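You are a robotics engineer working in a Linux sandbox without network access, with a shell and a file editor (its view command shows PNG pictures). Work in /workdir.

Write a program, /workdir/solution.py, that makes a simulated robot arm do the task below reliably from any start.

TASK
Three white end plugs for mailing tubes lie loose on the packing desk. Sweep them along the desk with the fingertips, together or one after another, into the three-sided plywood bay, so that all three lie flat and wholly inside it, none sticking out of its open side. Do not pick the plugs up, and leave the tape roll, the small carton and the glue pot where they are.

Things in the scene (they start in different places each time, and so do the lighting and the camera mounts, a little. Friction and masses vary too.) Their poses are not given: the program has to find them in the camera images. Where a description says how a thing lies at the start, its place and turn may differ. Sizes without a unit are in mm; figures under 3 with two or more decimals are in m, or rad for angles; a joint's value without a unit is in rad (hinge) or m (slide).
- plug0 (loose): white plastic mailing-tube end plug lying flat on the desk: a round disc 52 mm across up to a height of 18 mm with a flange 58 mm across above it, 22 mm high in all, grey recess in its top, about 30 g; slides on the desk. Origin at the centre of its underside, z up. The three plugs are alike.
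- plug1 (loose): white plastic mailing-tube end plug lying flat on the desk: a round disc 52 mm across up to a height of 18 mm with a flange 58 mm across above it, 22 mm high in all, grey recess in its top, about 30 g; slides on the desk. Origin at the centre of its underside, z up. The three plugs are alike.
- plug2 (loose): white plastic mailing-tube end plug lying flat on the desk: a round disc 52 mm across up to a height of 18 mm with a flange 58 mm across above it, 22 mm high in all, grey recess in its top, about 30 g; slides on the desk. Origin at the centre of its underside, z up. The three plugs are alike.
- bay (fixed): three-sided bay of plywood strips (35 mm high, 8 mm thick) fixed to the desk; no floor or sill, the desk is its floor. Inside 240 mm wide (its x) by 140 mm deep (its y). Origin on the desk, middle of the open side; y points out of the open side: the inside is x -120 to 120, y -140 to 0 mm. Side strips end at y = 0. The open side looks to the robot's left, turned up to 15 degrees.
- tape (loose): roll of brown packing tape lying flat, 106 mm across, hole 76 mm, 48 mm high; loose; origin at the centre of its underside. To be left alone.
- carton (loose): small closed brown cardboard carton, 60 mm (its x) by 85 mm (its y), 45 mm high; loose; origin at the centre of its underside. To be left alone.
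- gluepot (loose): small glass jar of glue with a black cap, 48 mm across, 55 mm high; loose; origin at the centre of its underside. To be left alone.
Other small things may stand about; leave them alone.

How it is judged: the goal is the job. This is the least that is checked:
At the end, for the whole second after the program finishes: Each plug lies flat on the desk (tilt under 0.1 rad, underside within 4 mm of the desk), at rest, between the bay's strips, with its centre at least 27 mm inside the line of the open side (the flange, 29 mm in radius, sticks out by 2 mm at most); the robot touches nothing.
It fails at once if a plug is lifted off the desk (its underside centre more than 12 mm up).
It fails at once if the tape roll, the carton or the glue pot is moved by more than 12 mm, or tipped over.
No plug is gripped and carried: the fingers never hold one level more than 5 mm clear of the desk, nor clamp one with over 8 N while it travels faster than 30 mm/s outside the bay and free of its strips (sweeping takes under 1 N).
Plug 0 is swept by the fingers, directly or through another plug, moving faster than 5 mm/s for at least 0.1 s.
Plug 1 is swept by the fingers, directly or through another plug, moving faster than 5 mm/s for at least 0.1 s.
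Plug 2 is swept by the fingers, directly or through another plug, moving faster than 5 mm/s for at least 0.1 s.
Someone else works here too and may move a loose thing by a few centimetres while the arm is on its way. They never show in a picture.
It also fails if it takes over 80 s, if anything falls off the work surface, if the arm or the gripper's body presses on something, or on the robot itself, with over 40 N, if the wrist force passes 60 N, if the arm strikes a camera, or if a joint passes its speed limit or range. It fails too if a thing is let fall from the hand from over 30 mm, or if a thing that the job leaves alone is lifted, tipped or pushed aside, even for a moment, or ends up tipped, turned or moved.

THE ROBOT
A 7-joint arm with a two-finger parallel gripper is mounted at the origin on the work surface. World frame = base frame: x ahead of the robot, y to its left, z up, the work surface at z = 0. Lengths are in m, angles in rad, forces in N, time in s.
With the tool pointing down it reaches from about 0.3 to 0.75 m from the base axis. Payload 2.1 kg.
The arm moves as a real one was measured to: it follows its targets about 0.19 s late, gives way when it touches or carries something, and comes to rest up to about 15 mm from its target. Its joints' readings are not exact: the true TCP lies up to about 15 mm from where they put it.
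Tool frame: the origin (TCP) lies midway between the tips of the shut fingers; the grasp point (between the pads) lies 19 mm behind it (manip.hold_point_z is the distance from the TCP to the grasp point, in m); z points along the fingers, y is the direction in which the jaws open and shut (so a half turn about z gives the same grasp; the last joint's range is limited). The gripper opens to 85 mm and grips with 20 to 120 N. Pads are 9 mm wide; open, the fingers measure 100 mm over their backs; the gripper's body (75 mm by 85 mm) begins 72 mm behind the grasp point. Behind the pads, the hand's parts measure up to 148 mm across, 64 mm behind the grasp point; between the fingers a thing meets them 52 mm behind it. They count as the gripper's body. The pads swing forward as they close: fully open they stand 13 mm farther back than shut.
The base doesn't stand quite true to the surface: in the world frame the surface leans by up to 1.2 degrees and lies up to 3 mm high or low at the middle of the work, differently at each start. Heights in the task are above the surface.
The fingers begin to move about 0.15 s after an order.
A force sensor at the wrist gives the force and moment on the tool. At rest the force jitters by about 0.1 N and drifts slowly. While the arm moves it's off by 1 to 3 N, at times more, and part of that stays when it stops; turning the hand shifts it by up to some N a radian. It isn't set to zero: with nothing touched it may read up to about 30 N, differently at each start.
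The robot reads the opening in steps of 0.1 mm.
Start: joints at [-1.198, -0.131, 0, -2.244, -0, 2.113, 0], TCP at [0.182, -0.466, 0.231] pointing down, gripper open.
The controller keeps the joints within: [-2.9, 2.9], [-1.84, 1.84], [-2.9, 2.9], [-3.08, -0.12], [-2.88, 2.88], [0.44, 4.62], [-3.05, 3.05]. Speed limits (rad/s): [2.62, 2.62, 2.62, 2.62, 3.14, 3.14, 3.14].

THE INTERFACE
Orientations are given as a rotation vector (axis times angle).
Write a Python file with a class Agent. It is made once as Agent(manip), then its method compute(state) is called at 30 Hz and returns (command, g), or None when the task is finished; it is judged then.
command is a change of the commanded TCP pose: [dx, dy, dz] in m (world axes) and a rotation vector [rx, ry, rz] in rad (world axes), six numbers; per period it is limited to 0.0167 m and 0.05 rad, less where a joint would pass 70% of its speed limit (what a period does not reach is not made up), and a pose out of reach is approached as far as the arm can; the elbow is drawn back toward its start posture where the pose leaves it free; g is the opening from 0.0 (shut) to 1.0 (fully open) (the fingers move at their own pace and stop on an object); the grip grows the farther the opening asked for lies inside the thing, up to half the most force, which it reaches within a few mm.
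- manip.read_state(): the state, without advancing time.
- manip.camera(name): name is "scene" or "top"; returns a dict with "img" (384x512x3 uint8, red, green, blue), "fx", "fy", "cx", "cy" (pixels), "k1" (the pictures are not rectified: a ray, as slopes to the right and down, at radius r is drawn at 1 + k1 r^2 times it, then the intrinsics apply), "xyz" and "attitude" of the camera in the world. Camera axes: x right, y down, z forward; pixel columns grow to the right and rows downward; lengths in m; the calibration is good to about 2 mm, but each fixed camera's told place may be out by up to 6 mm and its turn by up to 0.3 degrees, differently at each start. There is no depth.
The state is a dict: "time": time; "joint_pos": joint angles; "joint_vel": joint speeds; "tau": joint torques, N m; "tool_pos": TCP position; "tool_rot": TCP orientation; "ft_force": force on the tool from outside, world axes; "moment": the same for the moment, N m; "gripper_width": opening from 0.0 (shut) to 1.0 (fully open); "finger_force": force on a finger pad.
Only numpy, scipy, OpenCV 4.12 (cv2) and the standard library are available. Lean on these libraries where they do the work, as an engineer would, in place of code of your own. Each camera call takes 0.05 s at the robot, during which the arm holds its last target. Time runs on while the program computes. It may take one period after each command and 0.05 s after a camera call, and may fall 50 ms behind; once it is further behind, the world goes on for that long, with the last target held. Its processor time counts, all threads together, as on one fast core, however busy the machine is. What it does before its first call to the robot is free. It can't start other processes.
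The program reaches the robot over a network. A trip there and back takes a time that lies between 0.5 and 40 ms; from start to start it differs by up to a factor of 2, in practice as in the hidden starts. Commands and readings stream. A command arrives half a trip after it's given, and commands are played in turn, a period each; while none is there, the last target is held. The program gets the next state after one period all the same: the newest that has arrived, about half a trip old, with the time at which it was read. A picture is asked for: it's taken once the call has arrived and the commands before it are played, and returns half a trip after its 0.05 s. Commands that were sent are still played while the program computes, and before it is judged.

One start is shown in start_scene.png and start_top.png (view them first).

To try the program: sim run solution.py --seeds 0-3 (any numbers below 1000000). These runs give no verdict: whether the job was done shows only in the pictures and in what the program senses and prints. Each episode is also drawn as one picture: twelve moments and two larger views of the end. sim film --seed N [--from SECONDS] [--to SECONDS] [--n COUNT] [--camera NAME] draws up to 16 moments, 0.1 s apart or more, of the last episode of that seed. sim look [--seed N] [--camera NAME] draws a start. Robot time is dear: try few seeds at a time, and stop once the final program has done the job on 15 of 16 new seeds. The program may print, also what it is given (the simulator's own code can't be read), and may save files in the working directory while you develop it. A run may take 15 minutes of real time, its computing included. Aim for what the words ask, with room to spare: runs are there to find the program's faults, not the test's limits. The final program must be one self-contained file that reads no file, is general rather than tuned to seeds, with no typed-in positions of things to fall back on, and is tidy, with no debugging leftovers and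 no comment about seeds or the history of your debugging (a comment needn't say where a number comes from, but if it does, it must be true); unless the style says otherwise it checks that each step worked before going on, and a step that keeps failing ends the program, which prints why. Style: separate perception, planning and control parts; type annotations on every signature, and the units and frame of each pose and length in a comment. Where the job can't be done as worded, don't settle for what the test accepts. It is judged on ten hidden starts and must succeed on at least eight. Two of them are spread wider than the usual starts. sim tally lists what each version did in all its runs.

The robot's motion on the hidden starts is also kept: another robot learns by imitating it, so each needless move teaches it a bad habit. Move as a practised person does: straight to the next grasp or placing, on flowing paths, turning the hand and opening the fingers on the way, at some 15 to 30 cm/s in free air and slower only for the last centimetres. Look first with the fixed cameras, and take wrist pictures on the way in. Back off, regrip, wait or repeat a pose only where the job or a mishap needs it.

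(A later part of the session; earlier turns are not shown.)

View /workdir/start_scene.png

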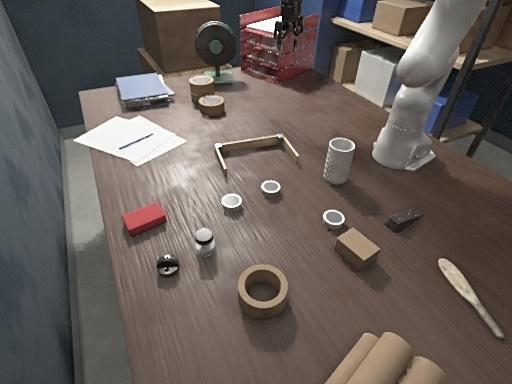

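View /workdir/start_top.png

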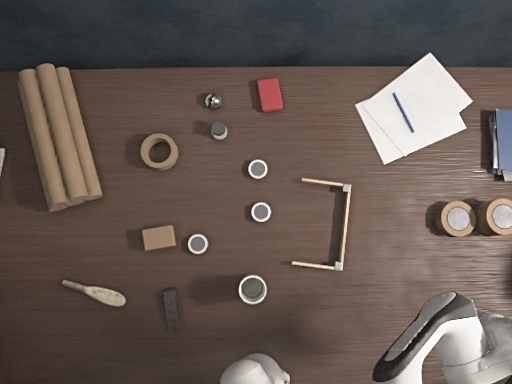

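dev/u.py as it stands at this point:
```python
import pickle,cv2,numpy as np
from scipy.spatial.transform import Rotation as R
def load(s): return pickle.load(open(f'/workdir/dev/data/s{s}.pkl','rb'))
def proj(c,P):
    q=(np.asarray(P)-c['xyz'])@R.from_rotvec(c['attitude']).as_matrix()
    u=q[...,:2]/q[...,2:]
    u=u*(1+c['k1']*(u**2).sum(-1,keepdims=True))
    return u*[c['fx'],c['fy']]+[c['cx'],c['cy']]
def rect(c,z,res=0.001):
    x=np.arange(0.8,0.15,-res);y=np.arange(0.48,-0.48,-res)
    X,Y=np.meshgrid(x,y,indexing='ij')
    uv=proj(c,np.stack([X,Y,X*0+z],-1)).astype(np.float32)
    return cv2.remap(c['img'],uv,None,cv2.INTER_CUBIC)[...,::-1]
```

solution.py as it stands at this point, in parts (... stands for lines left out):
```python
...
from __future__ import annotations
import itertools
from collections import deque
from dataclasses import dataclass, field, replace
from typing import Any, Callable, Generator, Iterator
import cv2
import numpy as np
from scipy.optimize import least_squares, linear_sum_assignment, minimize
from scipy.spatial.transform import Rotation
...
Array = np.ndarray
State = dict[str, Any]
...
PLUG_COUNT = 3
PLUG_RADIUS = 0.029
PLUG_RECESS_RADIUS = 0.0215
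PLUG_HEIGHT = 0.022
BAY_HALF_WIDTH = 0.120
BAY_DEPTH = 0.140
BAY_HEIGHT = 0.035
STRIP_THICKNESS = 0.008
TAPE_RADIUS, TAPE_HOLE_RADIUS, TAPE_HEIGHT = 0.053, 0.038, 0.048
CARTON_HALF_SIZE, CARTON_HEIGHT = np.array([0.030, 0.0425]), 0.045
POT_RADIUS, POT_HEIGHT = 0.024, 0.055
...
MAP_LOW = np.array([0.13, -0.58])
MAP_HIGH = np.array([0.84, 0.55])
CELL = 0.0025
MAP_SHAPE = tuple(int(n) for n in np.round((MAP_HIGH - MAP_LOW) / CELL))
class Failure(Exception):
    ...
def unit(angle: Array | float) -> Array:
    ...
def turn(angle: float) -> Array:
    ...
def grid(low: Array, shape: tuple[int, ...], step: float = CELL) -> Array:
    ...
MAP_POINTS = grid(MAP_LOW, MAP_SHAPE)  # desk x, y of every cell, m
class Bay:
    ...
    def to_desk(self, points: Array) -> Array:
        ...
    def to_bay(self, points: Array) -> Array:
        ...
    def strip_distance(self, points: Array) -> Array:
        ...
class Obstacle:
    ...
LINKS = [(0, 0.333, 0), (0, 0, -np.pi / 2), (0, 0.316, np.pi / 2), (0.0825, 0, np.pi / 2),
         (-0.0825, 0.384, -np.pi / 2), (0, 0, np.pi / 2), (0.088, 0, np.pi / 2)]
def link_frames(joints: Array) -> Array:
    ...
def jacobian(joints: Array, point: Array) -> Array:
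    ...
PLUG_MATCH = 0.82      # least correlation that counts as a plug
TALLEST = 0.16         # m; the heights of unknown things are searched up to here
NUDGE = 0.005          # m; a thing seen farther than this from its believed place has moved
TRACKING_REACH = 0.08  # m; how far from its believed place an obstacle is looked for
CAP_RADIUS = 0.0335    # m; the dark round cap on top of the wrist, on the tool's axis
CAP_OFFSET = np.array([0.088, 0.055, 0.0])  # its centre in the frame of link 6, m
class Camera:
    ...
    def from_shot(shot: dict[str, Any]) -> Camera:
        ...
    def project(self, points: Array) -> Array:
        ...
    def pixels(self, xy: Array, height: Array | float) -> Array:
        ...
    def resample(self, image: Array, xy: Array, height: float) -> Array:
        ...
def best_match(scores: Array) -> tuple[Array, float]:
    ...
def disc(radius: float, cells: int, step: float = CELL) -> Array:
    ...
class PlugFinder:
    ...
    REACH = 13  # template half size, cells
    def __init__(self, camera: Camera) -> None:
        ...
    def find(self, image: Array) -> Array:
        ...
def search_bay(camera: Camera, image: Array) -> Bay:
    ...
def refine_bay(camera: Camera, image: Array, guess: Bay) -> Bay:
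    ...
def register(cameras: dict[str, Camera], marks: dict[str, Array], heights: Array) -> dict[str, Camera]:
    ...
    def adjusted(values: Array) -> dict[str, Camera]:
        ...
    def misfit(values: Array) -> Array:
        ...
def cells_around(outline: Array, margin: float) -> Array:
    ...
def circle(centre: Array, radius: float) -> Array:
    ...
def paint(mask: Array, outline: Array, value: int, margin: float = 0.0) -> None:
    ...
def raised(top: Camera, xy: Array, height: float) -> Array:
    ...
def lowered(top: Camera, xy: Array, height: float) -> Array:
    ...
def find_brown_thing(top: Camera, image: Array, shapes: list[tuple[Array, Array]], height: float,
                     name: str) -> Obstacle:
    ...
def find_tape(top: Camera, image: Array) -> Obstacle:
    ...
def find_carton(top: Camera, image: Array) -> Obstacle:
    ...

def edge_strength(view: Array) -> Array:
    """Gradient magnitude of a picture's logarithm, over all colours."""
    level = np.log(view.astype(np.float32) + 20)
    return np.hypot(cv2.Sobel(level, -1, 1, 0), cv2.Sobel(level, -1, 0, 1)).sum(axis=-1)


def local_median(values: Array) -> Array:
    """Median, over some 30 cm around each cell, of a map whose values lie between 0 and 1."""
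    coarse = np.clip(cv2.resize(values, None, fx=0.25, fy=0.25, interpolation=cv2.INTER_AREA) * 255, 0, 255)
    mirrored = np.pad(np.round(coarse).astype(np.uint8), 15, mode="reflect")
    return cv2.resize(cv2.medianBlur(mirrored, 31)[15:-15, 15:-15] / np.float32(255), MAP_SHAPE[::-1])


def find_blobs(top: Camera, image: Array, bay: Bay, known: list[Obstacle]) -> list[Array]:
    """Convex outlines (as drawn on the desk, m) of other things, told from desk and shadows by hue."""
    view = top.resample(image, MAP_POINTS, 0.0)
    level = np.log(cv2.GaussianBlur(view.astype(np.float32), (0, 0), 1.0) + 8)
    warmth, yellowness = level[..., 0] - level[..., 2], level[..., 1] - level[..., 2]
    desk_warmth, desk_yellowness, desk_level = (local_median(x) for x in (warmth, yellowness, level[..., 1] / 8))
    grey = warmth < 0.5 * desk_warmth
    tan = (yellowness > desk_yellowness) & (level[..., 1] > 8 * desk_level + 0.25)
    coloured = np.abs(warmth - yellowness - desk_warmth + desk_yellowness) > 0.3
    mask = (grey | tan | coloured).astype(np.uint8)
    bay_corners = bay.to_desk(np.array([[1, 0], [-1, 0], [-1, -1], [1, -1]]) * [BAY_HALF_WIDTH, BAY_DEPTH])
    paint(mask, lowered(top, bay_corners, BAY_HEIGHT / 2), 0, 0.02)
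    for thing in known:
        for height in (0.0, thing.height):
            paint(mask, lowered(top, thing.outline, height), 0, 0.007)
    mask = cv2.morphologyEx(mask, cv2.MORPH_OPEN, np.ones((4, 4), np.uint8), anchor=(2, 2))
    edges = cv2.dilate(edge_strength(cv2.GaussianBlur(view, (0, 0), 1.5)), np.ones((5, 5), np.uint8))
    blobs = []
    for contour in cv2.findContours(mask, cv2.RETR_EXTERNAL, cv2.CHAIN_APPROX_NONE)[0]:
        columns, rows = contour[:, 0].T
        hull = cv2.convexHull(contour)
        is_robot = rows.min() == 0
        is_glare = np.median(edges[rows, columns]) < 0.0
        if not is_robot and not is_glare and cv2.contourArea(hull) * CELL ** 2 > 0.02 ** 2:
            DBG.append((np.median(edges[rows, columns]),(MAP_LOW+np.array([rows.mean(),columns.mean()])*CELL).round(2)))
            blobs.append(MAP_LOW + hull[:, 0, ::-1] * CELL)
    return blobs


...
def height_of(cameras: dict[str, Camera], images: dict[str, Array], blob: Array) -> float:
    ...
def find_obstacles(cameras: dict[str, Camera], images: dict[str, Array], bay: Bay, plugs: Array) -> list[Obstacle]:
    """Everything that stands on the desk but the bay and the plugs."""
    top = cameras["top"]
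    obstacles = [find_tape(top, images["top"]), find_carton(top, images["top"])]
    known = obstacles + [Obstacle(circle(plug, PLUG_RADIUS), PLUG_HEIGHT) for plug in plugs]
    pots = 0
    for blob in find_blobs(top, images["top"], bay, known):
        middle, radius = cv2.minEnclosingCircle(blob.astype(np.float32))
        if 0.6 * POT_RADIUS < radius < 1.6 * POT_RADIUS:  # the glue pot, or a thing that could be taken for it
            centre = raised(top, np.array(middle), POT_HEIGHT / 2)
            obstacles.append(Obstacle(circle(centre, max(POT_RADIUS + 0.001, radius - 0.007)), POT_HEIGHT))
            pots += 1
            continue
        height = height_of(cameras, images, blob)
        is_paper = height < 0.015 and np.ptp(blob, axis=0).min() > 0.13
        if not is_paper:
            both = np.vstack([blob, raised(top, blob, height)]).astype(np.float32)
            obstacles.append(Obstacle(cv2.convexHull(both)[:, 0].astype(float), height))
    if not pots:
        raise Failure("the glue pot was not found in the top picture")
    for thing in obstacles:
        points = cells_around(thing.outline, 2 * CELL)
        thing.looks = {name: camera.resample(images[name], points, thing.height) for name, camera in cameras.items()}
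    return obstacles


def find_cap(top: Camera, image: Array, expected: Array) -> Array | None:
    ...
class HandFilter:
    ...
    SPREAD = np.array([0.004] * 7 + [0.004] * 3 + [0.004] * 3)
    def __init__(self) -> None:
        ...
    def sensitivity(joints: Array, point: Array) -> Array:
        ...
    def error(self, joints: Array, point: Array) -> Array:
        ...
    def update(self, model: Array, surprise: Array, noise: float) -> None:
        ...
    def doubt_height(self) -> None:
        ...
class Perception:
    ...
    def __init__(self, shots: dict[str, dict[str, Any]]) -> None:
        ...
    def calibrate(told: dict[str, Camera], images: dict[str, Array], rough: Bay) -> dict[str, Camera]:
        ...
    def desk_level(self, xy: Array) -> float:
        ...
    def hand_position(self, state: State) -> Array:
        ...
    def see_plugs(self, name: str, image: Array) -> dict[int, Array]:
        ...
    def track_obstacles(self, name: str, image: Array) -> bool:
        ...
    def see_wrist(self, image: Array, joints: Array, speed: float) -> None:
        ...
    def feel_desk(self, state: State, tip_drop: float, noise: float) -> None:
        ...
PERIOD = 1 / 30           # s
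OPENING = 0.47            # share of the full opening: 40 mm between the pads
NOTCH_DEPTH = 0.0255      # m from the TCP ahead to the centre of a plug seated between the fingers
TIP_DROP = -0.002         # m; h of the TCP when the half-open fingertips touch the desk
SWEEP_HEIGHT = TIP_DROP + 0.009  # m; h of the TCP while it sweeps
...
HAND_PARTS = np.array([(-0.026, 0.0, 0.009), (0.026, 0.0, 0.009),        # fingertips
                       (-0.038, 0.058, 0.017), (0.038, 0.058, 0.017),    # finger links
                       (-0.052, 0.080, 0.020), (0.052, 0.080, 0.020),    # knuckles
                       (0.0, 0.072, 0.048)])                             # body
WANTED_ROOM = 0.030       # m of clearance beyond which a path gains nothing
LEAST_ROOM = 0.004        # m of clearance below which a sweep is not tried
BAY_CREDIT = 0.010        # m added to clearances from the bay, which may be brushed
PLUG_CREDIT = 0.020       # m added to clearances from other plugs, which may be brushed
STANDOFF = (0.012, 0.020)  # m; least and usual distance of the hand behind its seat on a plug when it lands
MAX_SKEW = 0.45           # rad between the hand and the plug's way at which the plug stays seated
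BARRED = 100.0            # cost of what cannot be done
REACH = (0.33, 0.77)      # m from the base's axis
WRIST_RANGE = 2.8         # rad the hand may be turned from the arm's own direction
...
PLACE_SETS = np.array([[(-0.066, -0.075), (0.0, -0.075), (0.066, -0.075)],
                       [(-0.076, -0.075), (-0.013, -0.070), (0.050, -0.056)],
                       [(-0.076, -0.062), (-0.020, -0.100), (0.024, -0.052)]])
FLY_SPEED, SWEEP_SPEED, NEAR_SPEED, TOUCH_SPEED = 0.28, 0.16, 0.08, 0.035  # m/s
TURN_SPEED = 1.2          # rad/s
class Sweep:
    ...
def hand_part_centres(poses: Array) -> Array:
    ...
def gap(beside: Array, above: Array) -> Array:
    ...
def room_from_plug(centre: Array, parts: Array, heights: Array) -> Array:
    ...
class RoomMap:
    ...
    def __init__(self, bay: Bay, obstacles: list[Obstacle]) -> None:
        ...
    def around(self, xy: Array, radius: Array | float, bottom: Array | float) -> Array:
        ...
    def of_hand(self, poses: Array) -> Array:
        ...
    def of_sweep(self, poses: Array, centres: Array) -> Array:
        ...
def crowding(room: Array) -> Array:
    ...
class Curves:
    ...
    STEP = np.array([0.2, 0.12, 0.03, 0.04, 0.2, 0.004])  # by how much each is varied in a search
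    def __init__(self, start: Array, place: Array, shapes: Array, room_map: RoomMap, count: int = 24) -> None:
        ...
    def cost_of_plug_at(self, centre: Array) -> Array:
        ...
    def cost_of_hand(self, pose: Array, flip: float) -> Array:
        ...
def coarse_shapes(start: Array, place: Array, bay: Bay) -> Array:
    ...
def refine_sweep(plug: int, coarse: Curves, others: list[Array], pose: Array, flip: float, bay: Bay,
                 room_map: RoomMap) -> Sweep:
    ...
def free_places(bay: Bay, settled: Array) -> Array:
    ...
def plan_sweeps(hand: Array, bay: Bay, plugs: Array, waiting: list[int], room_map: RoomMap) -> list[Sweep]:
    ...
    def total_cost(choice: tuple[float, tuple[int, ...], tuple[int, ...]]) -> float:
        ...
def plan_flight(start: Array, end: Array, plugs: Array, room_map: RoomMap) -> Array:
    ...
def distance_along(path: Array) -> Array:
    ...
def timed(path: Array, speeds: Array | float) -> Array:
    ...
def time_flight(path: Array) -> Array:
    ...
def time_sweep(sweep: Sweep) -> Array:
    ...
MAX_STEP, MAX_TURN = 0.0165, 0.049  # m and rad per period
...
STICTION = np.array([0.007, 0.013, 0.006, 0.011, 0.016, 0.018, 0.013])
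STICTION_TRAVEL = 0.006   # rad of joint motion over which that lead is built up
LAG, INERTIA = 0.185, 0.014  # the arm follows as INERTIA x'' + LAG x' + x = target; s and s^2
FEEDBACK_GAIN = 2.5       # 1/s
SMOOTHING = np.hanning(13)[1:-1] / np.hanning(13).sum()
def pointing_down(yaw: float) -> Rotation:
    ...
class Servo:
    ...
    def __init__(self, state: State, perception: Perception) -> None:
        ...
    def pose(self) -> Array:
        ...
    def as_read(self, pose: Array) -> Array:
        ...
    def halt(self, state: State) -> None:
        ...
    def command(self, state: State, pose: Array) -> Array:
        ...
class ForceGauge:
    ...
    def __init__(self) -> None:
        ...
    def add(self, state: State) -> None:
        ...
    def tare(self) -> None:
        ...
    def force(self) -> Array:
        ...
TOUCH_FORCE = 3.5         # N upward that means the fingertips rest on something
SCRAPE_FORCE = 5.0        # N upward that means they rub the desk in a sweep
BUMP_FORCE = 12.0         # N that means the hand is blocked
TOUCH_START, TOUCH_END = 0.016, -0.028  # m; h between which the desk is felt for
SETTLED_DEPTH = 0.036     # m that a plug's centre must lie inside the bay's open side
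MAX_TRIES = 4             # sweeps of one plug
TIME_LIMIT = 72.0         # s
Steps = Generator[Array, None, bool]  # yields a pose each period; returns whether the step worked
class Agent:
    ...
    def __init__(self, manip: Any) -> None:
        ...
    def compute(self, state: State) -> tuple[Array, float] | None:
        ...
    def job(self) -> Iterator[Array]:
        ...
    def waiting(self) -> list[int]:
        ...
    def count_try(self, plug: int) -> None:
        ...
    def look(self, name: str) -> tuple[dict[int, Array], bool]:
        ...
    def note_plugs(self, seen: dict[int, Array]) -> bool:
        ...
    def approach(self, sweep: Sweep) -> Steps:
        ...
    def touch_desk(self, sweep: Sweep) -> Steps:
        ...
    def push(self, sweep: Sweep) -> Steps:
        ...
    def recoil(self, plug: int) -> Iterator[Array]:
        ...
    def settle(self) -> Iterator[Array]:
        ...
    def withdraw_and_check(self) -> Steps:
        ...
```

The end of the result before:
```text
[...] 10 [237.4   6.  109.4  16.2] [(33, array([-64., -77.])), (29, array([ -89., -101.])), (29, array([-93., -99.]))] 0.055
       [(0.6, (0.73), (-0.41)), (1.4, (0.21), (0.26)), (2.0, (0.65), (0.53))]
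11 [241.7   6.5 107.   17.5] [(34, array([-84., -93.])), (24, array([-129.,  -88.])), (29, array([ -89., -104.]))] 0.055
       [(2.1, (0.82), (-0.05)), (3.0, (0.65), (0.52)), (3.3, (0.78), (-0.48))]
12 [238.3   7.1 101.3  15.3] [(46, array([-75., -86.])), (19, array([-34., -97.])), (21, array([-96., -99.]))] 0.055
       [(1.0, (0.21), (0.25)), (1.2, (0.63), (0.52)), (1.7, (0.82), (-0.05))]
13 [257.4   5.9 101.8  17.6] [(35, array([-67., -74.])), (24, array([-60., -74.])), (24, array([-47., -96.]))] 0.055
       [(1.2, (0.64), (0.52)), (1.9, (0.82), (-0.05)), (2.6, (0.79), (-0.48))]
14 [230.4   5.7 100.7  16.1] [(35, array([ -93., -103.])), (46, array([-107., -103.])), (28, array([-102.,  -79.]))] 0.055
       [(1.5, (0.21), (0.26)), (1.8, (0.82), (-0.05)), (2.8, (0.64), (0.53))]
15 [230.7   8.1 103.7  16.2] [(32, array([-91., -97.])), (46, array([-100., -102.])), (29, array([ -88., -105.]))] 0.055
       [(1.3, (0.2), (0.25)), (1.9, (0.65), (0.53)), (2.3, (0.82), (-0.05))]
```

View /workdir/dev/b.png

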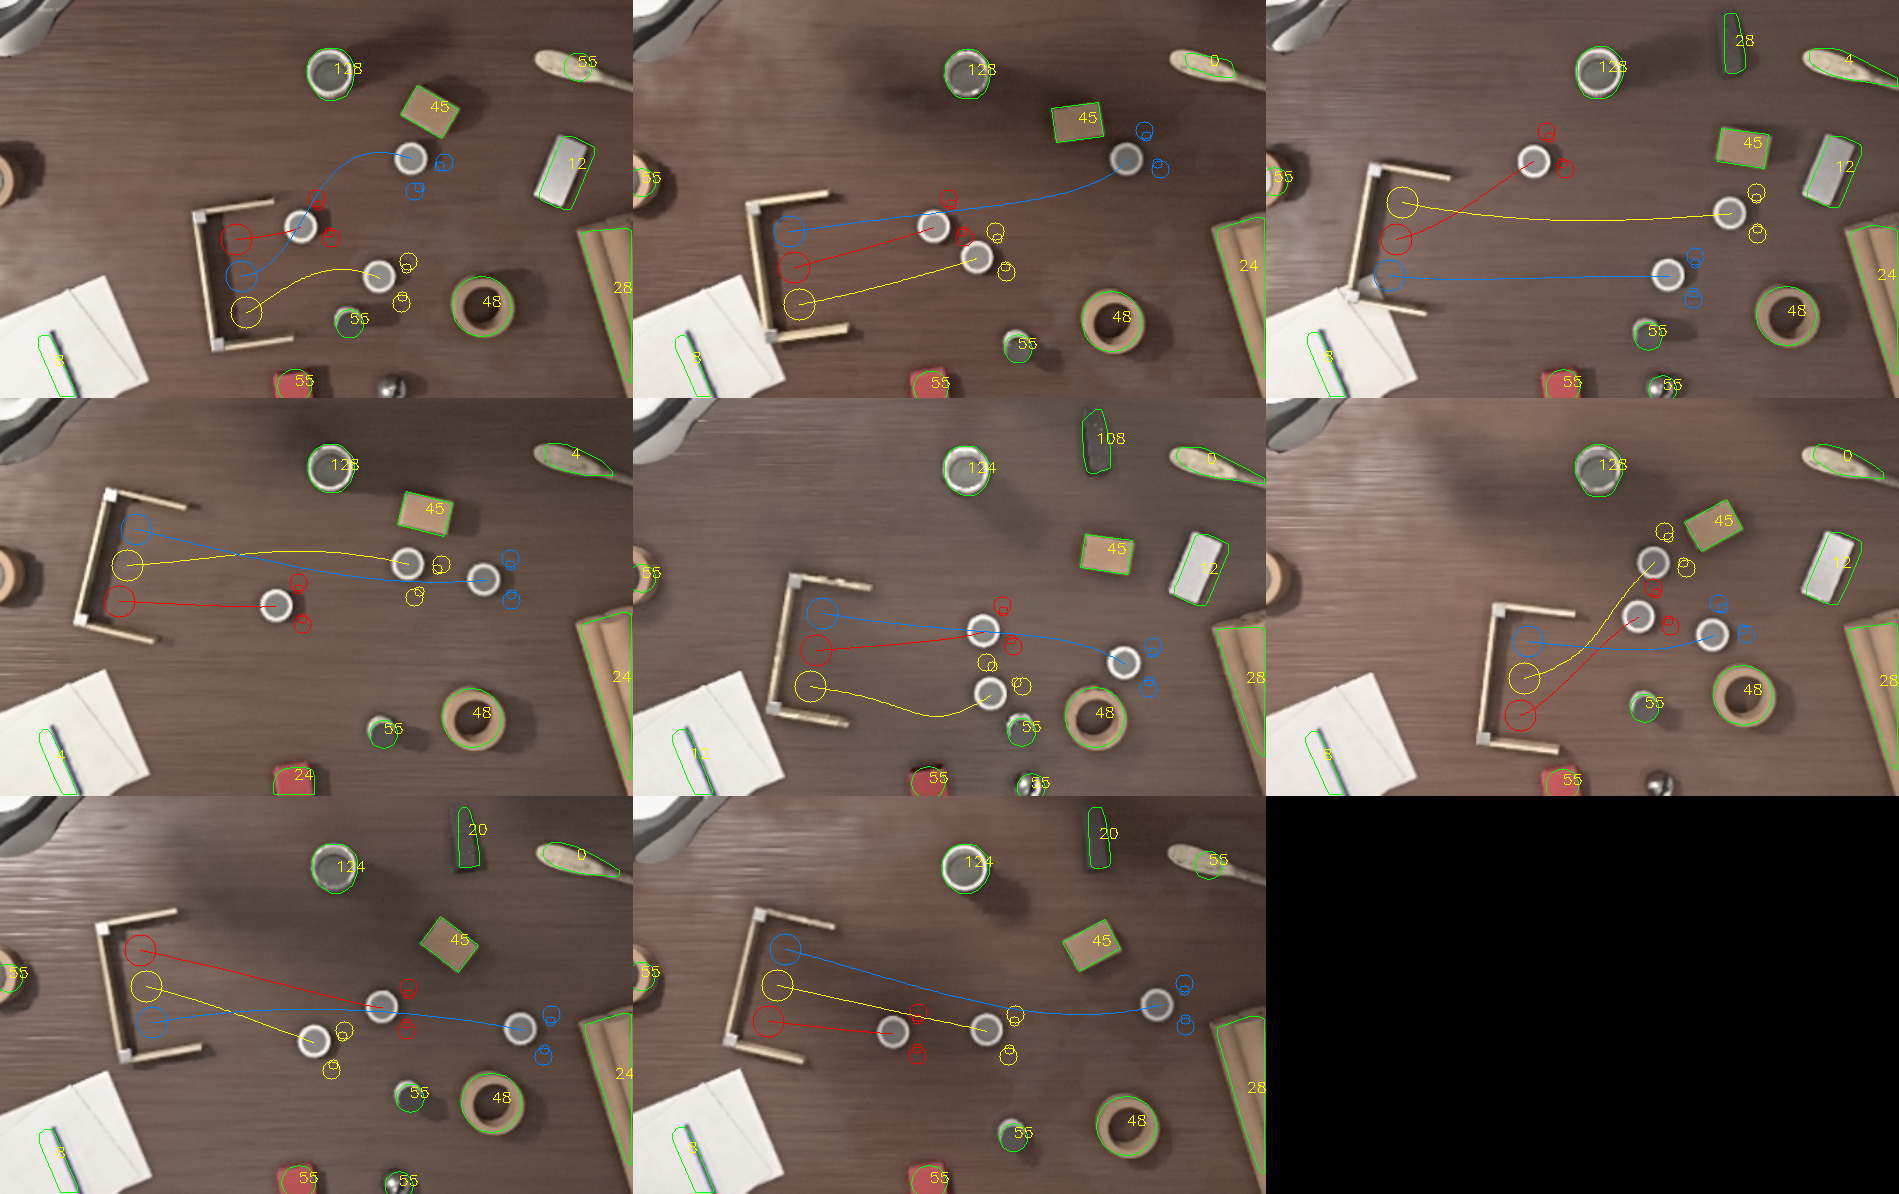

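```bash
cd /workdir/dev; cat > ed.py <<'E'
s=open('/workdir/solution.py').read()
def rep(a,b):
    global s
    assert s.count(a)==1,(s.count(a),a); s=s.replace(a,b); open('/workdir/solution.py','w').write(s)
def between(a,b,new):
    global s
    i=s.index(a);j=s.index(b,i);s=s[:i]+new+s[j:]; open('/workdir/solution.py','w').write(s)
E
python3 - <<'E'
from ed import *
between('            DBG.append','            blobs.append','')
rep('DBG=[]\n','')
rep('< 0.0\n','< 0.9\n')
between('def local_median','def find_blobs','''def local_median(values: Array) -> Array:
    """The desk's own value around each cell of a map whose values lie between 0 and 1."""
    coarse = np.clip(cv2.resize(values, None, fx=0.25, fy=0.25, interpolation=cv2.INTER_AREA) * 255, 0, 255)
    padded = np.pad(np.round(coarse).astype(np.uint8), 15, constant_values=round(np.median(coarse)))
    return cv2.resize(cv2.medianBlur(padded, 31)[15:-15, 15:-15] / np.float32(255), MAP_SHAPE[::-1])


''')
rep("bay: Bay, known: list[Obstacle]) -> list[Array]:","bay: Bay, plugs: Array, known: list[Obstacle]) -> list[Array]:")
rep("    grey = warmth < 0.5 * desk_warmth\n","""    recesses = np.round((lowered(top, plugs, PLUG_HEIGHT) - MAP_LOW) / CELL).astype(int)  # these are neutral grey
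    grey = warmth < 0.6 * desk_warmth + 0.4 * np.median(warmth[tuple(recesses.T)])
""")
rep("    for thing in known:\n","    for thing in known + [Obstacle(circle(plug, PLUG_RADIUS), PLUG_HEIGHT) for plug in plugs]:\n")
rep("    known = obstacles + [Obstacle(circle(plug, PLUG_RADIUS), PLUG_HEIGHT) for plug in plugs]\n","")
rep('bay, known):','bay, plugs, obstacles):')
E
sed -i '/S.DBG/d' t7.py; OMP_NUM_THREADS=1 python3 t7.py | cut -c1-150
cat > wrap.txt <<'E'

import pickle as _pk, time as _tm
_Base=Agent
class _M:
    def __init__(s,m,a): s.m=m; s.a=a
    def read_state(s): return s.m.read_state()
    def camera(s,n):
        b=s.m.read_state(); c=s.m.camera(n); s.a.pics.append(dict(name=n,shot=c,before=b,after=s.m.read_state())); return c
class Agent(_Base):
    def __init__(s,m):
        s.log=[];s.pics=[];s.ev=[];s.ph='';super().__init__(_M(m,s))
    def note(s,*a): s.ev.append((s.state['time'],)+a)
    def compute(s,st):
        t=_tm.process_time();r=super().compute(st)
        if hasattr(s,'servo'):
            v=s.servo;s.log.append(dict(st,ph=s.ph,cpu=_tm.process_time()-t,cmd=v.position.copy(),cmdr=v.orientation.as_rotvec(),goal=v.goal.copy(),exp=v.expected.copy(),trim=v.trim.copy(),true=s.perception.hand_position(st),off=s.perception.hand.error(st['joint_pos'],st['tool_pos']),F=s.gauge.force))
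        if r is None:
            P=getattr(s,'perception',None)
            n='%d'%(s.pics[0]['shot']['xyz'][0]*1e7);print('ID',n)
            _pk.dump(dict(log=s.log,pics=s.pics,ev=s.ev,plane=P and P.cameras['top'].plane,final=P and P.bay.to_bay(P.plugs)),open('/workdir/dev/data/r%s.pkl'%n,'wb'))
        return r
    def look(s,n):
        old=[o.outline.mean(0) for o in s.perception.obstacles];P=s.perception.plugs.copy()
        r=super().look(n)
        s.note('look',n,s.ph,{k:v-P[k] for k,v in r[0].items()},[(a,o.outline.mean(0)-a) for a,o in zip(old,s.perception.obstacles) if abs(o.outline.mean(0)-a).max()>1e-6],P);return r
    def approach(s,w,*a):
        s.ph='fly';s.note('approach',w.plug,w.room);r=yield from super().approach(w,*a);s.note('approach done',r);return r
    def touch_desk(s,w):
        s.ph='touch';r=yield from super().touch_desk(w);return r
    def push(s,w):
        s.ph='push';s.note('push',w.poses[0],w.poses[-1]);r=yield from super().push(w);s.note('push done',r)
        if PROBE:
            s.ph='probe';a=s.servo.pose;yield from s.settle();b=a.copy();b[2]=-.02
            for p in timed(np.array([a,b]),.03):
                s.gauge.tare()
                if s.gauge.force[2]>3.5:break
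                yield p
            s.note('probe',s.perception.hand_position(s.state)[2]-TIP_DROP);s.servo.halt(s.state);yield from timed(np.array([s.servo.pose,a]),.08)
        return r
    def withdraw_and_check(s):
        s.ph='out';r=yield from super().withdraw_and_check();return r
E
cat > go.sh <<'E'
#!/bin/bash
cd /workdir; (cat solution.py; echo "PROBE=${2:-0}"; cat dev/wrap.txt) > dev/dbg.py
sim run dev/dbg.py --seeds $1 | tee dev/last.log | grep -v -e '^    ID' -e printed
python3 - <<'P'
import re,os
for s,n in re.findall(r'seed (\d+): .*?ID (\d+)',open('/workdir/dev/last.log').read(),re.S): os.rename(f'/workdir/dev/data/r{n}.pkl',f'/workdir/dev/data/run{s}.pkl')
P
E
chmod +x go.sh
cat > rep.py <<'E'
from u import *
import sys
np.set_printoptions(precision=1,suppress=True,linewidth=200)
V='-v' in sys.argv; seeds=[a for a in sys.argv[1:] if a!='-v'];ims=[]
for s in seeds:
    d=pickle.load(open(f'/workdir/dev/data/run{s}.pkl','rb'));L=d['log'];A=lambda k:np.array([l[k] for l in L])
    t=A('time');ph=A('ph');print('== seed',s,'T %.1f'%t[-1],'final',(d['final']*1e3).round().tolist(),'tilt',np.degrees(d['plane'][1:]),'off',L[-1]['off']*1e3,'pics',len(d['pics']))
    for e in d['ev']:
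        if e[1]=='look':
            if V or e[5] or any(np.linalg.norm(v)>.004 for v in e[4].values()): print('  %.2f'%e[0],e[2],e[3],{k:(v*1e3).round(1).tolist() for k,v in e[4].items()},[((a*1e3).round(),b*1e3) for a,b in e[5]] or '')
        elif e[1]=='push':
            if V: print('  %.2f'%e[0],'push',e[2]*[1e3,1e3,1e3,57.3],e[3]*[1e3,1e3,1e3,57.3])
        elif V or e[1]=='probe' or e[2] is False or (e[1]=='approach' and e[3]<.02): print('  %.2f'%e[0],*[round(x,4) if isinstance(x,float) else x for x in e[1:]])
    e=(A('tool_pos')-A('exp')[:,:3])*1e3;h=A('true')[:,2]*1e3+2;m=(ph=='push');m&=np.roll(m,12);F=A('F')
    print('   push: h %.1f..%.1f'%(h[m].min(),h[m].max()),'exy max %.1f'%np.linalg.norm(e[m,:2],axis=1).max(),'Fz %.1f Fxy %.1f'%(F[m,2].max(),np.linalg.norm(F[m,:2],axis=1).max()),'| fly F %.1f'%np.linalg.norm(F[ph=='fly'][10:],axis=1).max(),'e',abs(e[ph=='fly']).max(0),'cpu>40ms',(A('cpu')[A('cpu')>.04]*1e3).round())
    im=np.full((480,1900,3),255,np.uint8);k=1900/t[-1]
    for i in range(len(t)-1):
        if ph[i]!='fly': im[:,int(t[i]*k):int(t[i+1]*k)+1]=(225,255,225) if ph[i]=='push' else (225,225,255)
    sp=np.linalg.norm(np.gradient(A('tool_pos'),t,axis=0),axis=1)
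    for y,c in ((120-np.minimum(h,40)*3,(0,0,0)),(t*0+93,(0,160,0)),(t*0+120,(0,0,255)),(t*0+66,(0,0,255)),(190-e[:,0]*5,(0,0,255)),(190-e[:,1]*5,(0,160,0)),(190-e[:,2]*5,(255,0,0)),(t*0+190,(0,0,0)),(300-F[:,2]*5,(255,0,0)),(300-np.linalg.norm(F[:,:2],axis=1)*5,(0,0,255)),(t*0+300,(0,0,0)),(470-sp*400,(0,0,0))):
        cv2.polylines(im,[np.c_[t*k,y].astype(np.int32)],False,c)
    im[-2:]=0;ims.append(im)
cv2.imwrite('/workdir/dev/a.png',np.vstack(ims[:4]))
E
./go.sh 2-3 1; python3 rep.py -v 2 3
```

View /workdir/dev/a.png

```text
0 [288.6  10.1 120.2  19.8] [(46, array([-69., -81.])), (26, array([ -95., -104.])), (29, array([ -93., -102.]))] 0.055
1 [296.6   8.9 102.4  16.3] [(29, array([-12., -55.])), (29, array([-68., -77.])), (30, array([-91., -80.]))] 0.055
2 [291.3   9.6 106.2  18.2] [(38, array([-67., -79.])), (29, array([ -80., -102.])), (29, array([ -82., -101.]))] 0.055
3 [289.3   7.9 122.7  19.6] [(46, array([-72., -81.])), (26, array([-89., -88.])), (29, array([-91., -90.]))] 0.055
4 [266.1   7.5 110.1  17.6] [(35, array([-68., -79.])), (46, array([-90., -95.])), (29, array([-102., -102.]))] 0.055
5 [290.    7.8 109.2  16.6] [(46, array([-92., -98.])), (30, array([-110.,  -98.])), (17, array([-118.,  -95.]))] 0.055
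6 [278.8  10.5 110.6  18.3] [(35, array([-68., -68.])), (24, array([-108.,  -93.])), (29, array([-91., -91.]))] 0.055
7 [272.4   7.4 107.6  17.2] [(35, array([-109., -113.])), (26, array([-116.,  -99.])), (26, array([-88., -95.]))] 0.055
8 [245.    7.4 107.2  16.7] [(29, array([-70., -82.])), (28, array([-95., -59.])), (16, array([-136.,  -83.]))] 0.055
9 [229.7  10.  110.2  17.8] [(46, array([-68., -73.])), (30, array([-75., -79.])), (26, array([-68., -82.]))] 0.055
10 [233.6   6.5 107.6  16.5] [(33, array([-64., -77.])), (29, array([ -89., -101.])), (29, array([-93., -99.]))] 0.055
11 [247.8   6.3 109.2  16.9] [(34, array([-84., -93.])), (24, array([-129.,  -88.])), (29, array([ -89., -104.]))] 0.055
12 [268.    9.1 110.6  18.2] [(46, array([-75., -86.])), (20, array([ -31., -101.])), (21, array([-98., -97.]))] 0.055
13 [274.6   9.3 105.3  16.8] [(35, array([-66., -74.])), (24, array([-60., -74.])), (25, array([-48., -95.]))] 0.055
14 [258.1   7.3 110.1  17.6] [(35, array([ -93., -103.])), (46, array([-107., -103.])), (28, array([-102.,  -79.]))] 0.055
15 [252.6   8.  111.7  18.1] [(32, array([-91., -97.])), (34, array([-111., -114.])), (24, array([ -19., -105.]))] 0.055
seed 2: ran (9.01 s, 0.73 s of it while the program computed)
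  peaks (forces smoothed over 0.04 s; joint_speed as a share of its limit): {'wrist_N': 43.16, 'joint_speed': 0.34}; upsets: ['plug0 was moved 19 mm at 3.4 s']
    Stopped: a plug is still not in the bay after 4 tries.
seed 3: ran (30.16 s, 0.79 s of it while the program computed)
  peaks (forces smoothed over 0.04 s; joint_speed as a share of its limit): {'wrist_N': 31.92, 'joint_speed': 0.32}; upsets: ['plug0 was moved 25 mm at 3.1 s']
    Done: all three plugs were seen inside the bay.
seed 2 drawn, picture: /workdir/pics/film_21_2.png
seed 3 drawn, picture: /workdir/pics/film_21_3.png
2 run
== seed 2 T 7.7 final [[-165.0, 148.0], [-120.0, 234.0], [-15.0, 205.0]] tilt [-0.1  1.1] off [ 5.4  5.  31. ] pics 16
  0.00 approach 0 0.0378
  1.37 top fly {0: [-0.1, -0.1], 1: [0.1, 0.1], 2: [-0.0, 0.0]} 
  2.15 top fly {0: [-0.1, -0.1], 1: [0.1, 0.1], 2: [-0.0, 0.0]} 
  2.81 top fly {0: [-0.1, -0.1], 1: [0.1, 0.1], 2: [-0.0, 0.0]} 
  3.26 scene fly {0: [0.6, 0.0], 1: [0.1, -0.1], 2: [-0.6, -0.4]} 
  3.61 top fly {2: [16.8, -9.0]} 
  3.61 approach done False
  3.61 approach 0 0.0346
  3.82 top fly {2: [0.0, -0.0]} 
  5.03 scene touch {0: [1.0, -0.2], 1: [0.1, -0.1], 2: [-1.0, -0.6]} 
  5.08 top touch {2: [0.0, -0.0]} 
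  5.08 approach done False
  5.08 approach 0 0.0354
  5.42 scene fly {0: [0.6, 0.0], 1: [0.1, -0.1], 2: [-1.0, -0.6]} 
  5.78 top fly {2: [0.0, 0.0]} 
  6.89 scene touch {0: [0.7, 0.0], 1: [0.1, -0.1], 2: [-1.0, -0.6]} 
  6.95 top touch {2: [0.0, -0.0]} 
  6.95 approach done False
  6.95 approach 0 0.0366
  7.33 scene fly {0: [0.7, 0.0], 1: [0.1, -0.1], 2: [-1.0, -0.6]} 
  7.67 top fly {2: [0.0, -0.0]} 
Traceback (most recent call last):
  File "/workdir/dev/rep.py", line 15, in <module>
    print('   push: h %.1f..%.1f'%(h[m].min(),h[m].max()),'exy max %.1f'%np.linalg.norm(e[m,:2],axis=1).max(),'Fz %.1f Fxy %.1f'%(F[m,2].max(),np.linalg.norm(F[m,:2],axis=1).max()),'| fly F %.1f'%np.linalg.norm(F[ph=='fly'][10:],axis=1).max(),'e',abs(e[ph=='fly']).max(0),'cpu>40ms',(A('cpu')[A('cpu')>.04]*1e3).round())
                                   ~~~~~~~~^^
ValueError: zero-size array to reduction operation minimum which has no identity
```

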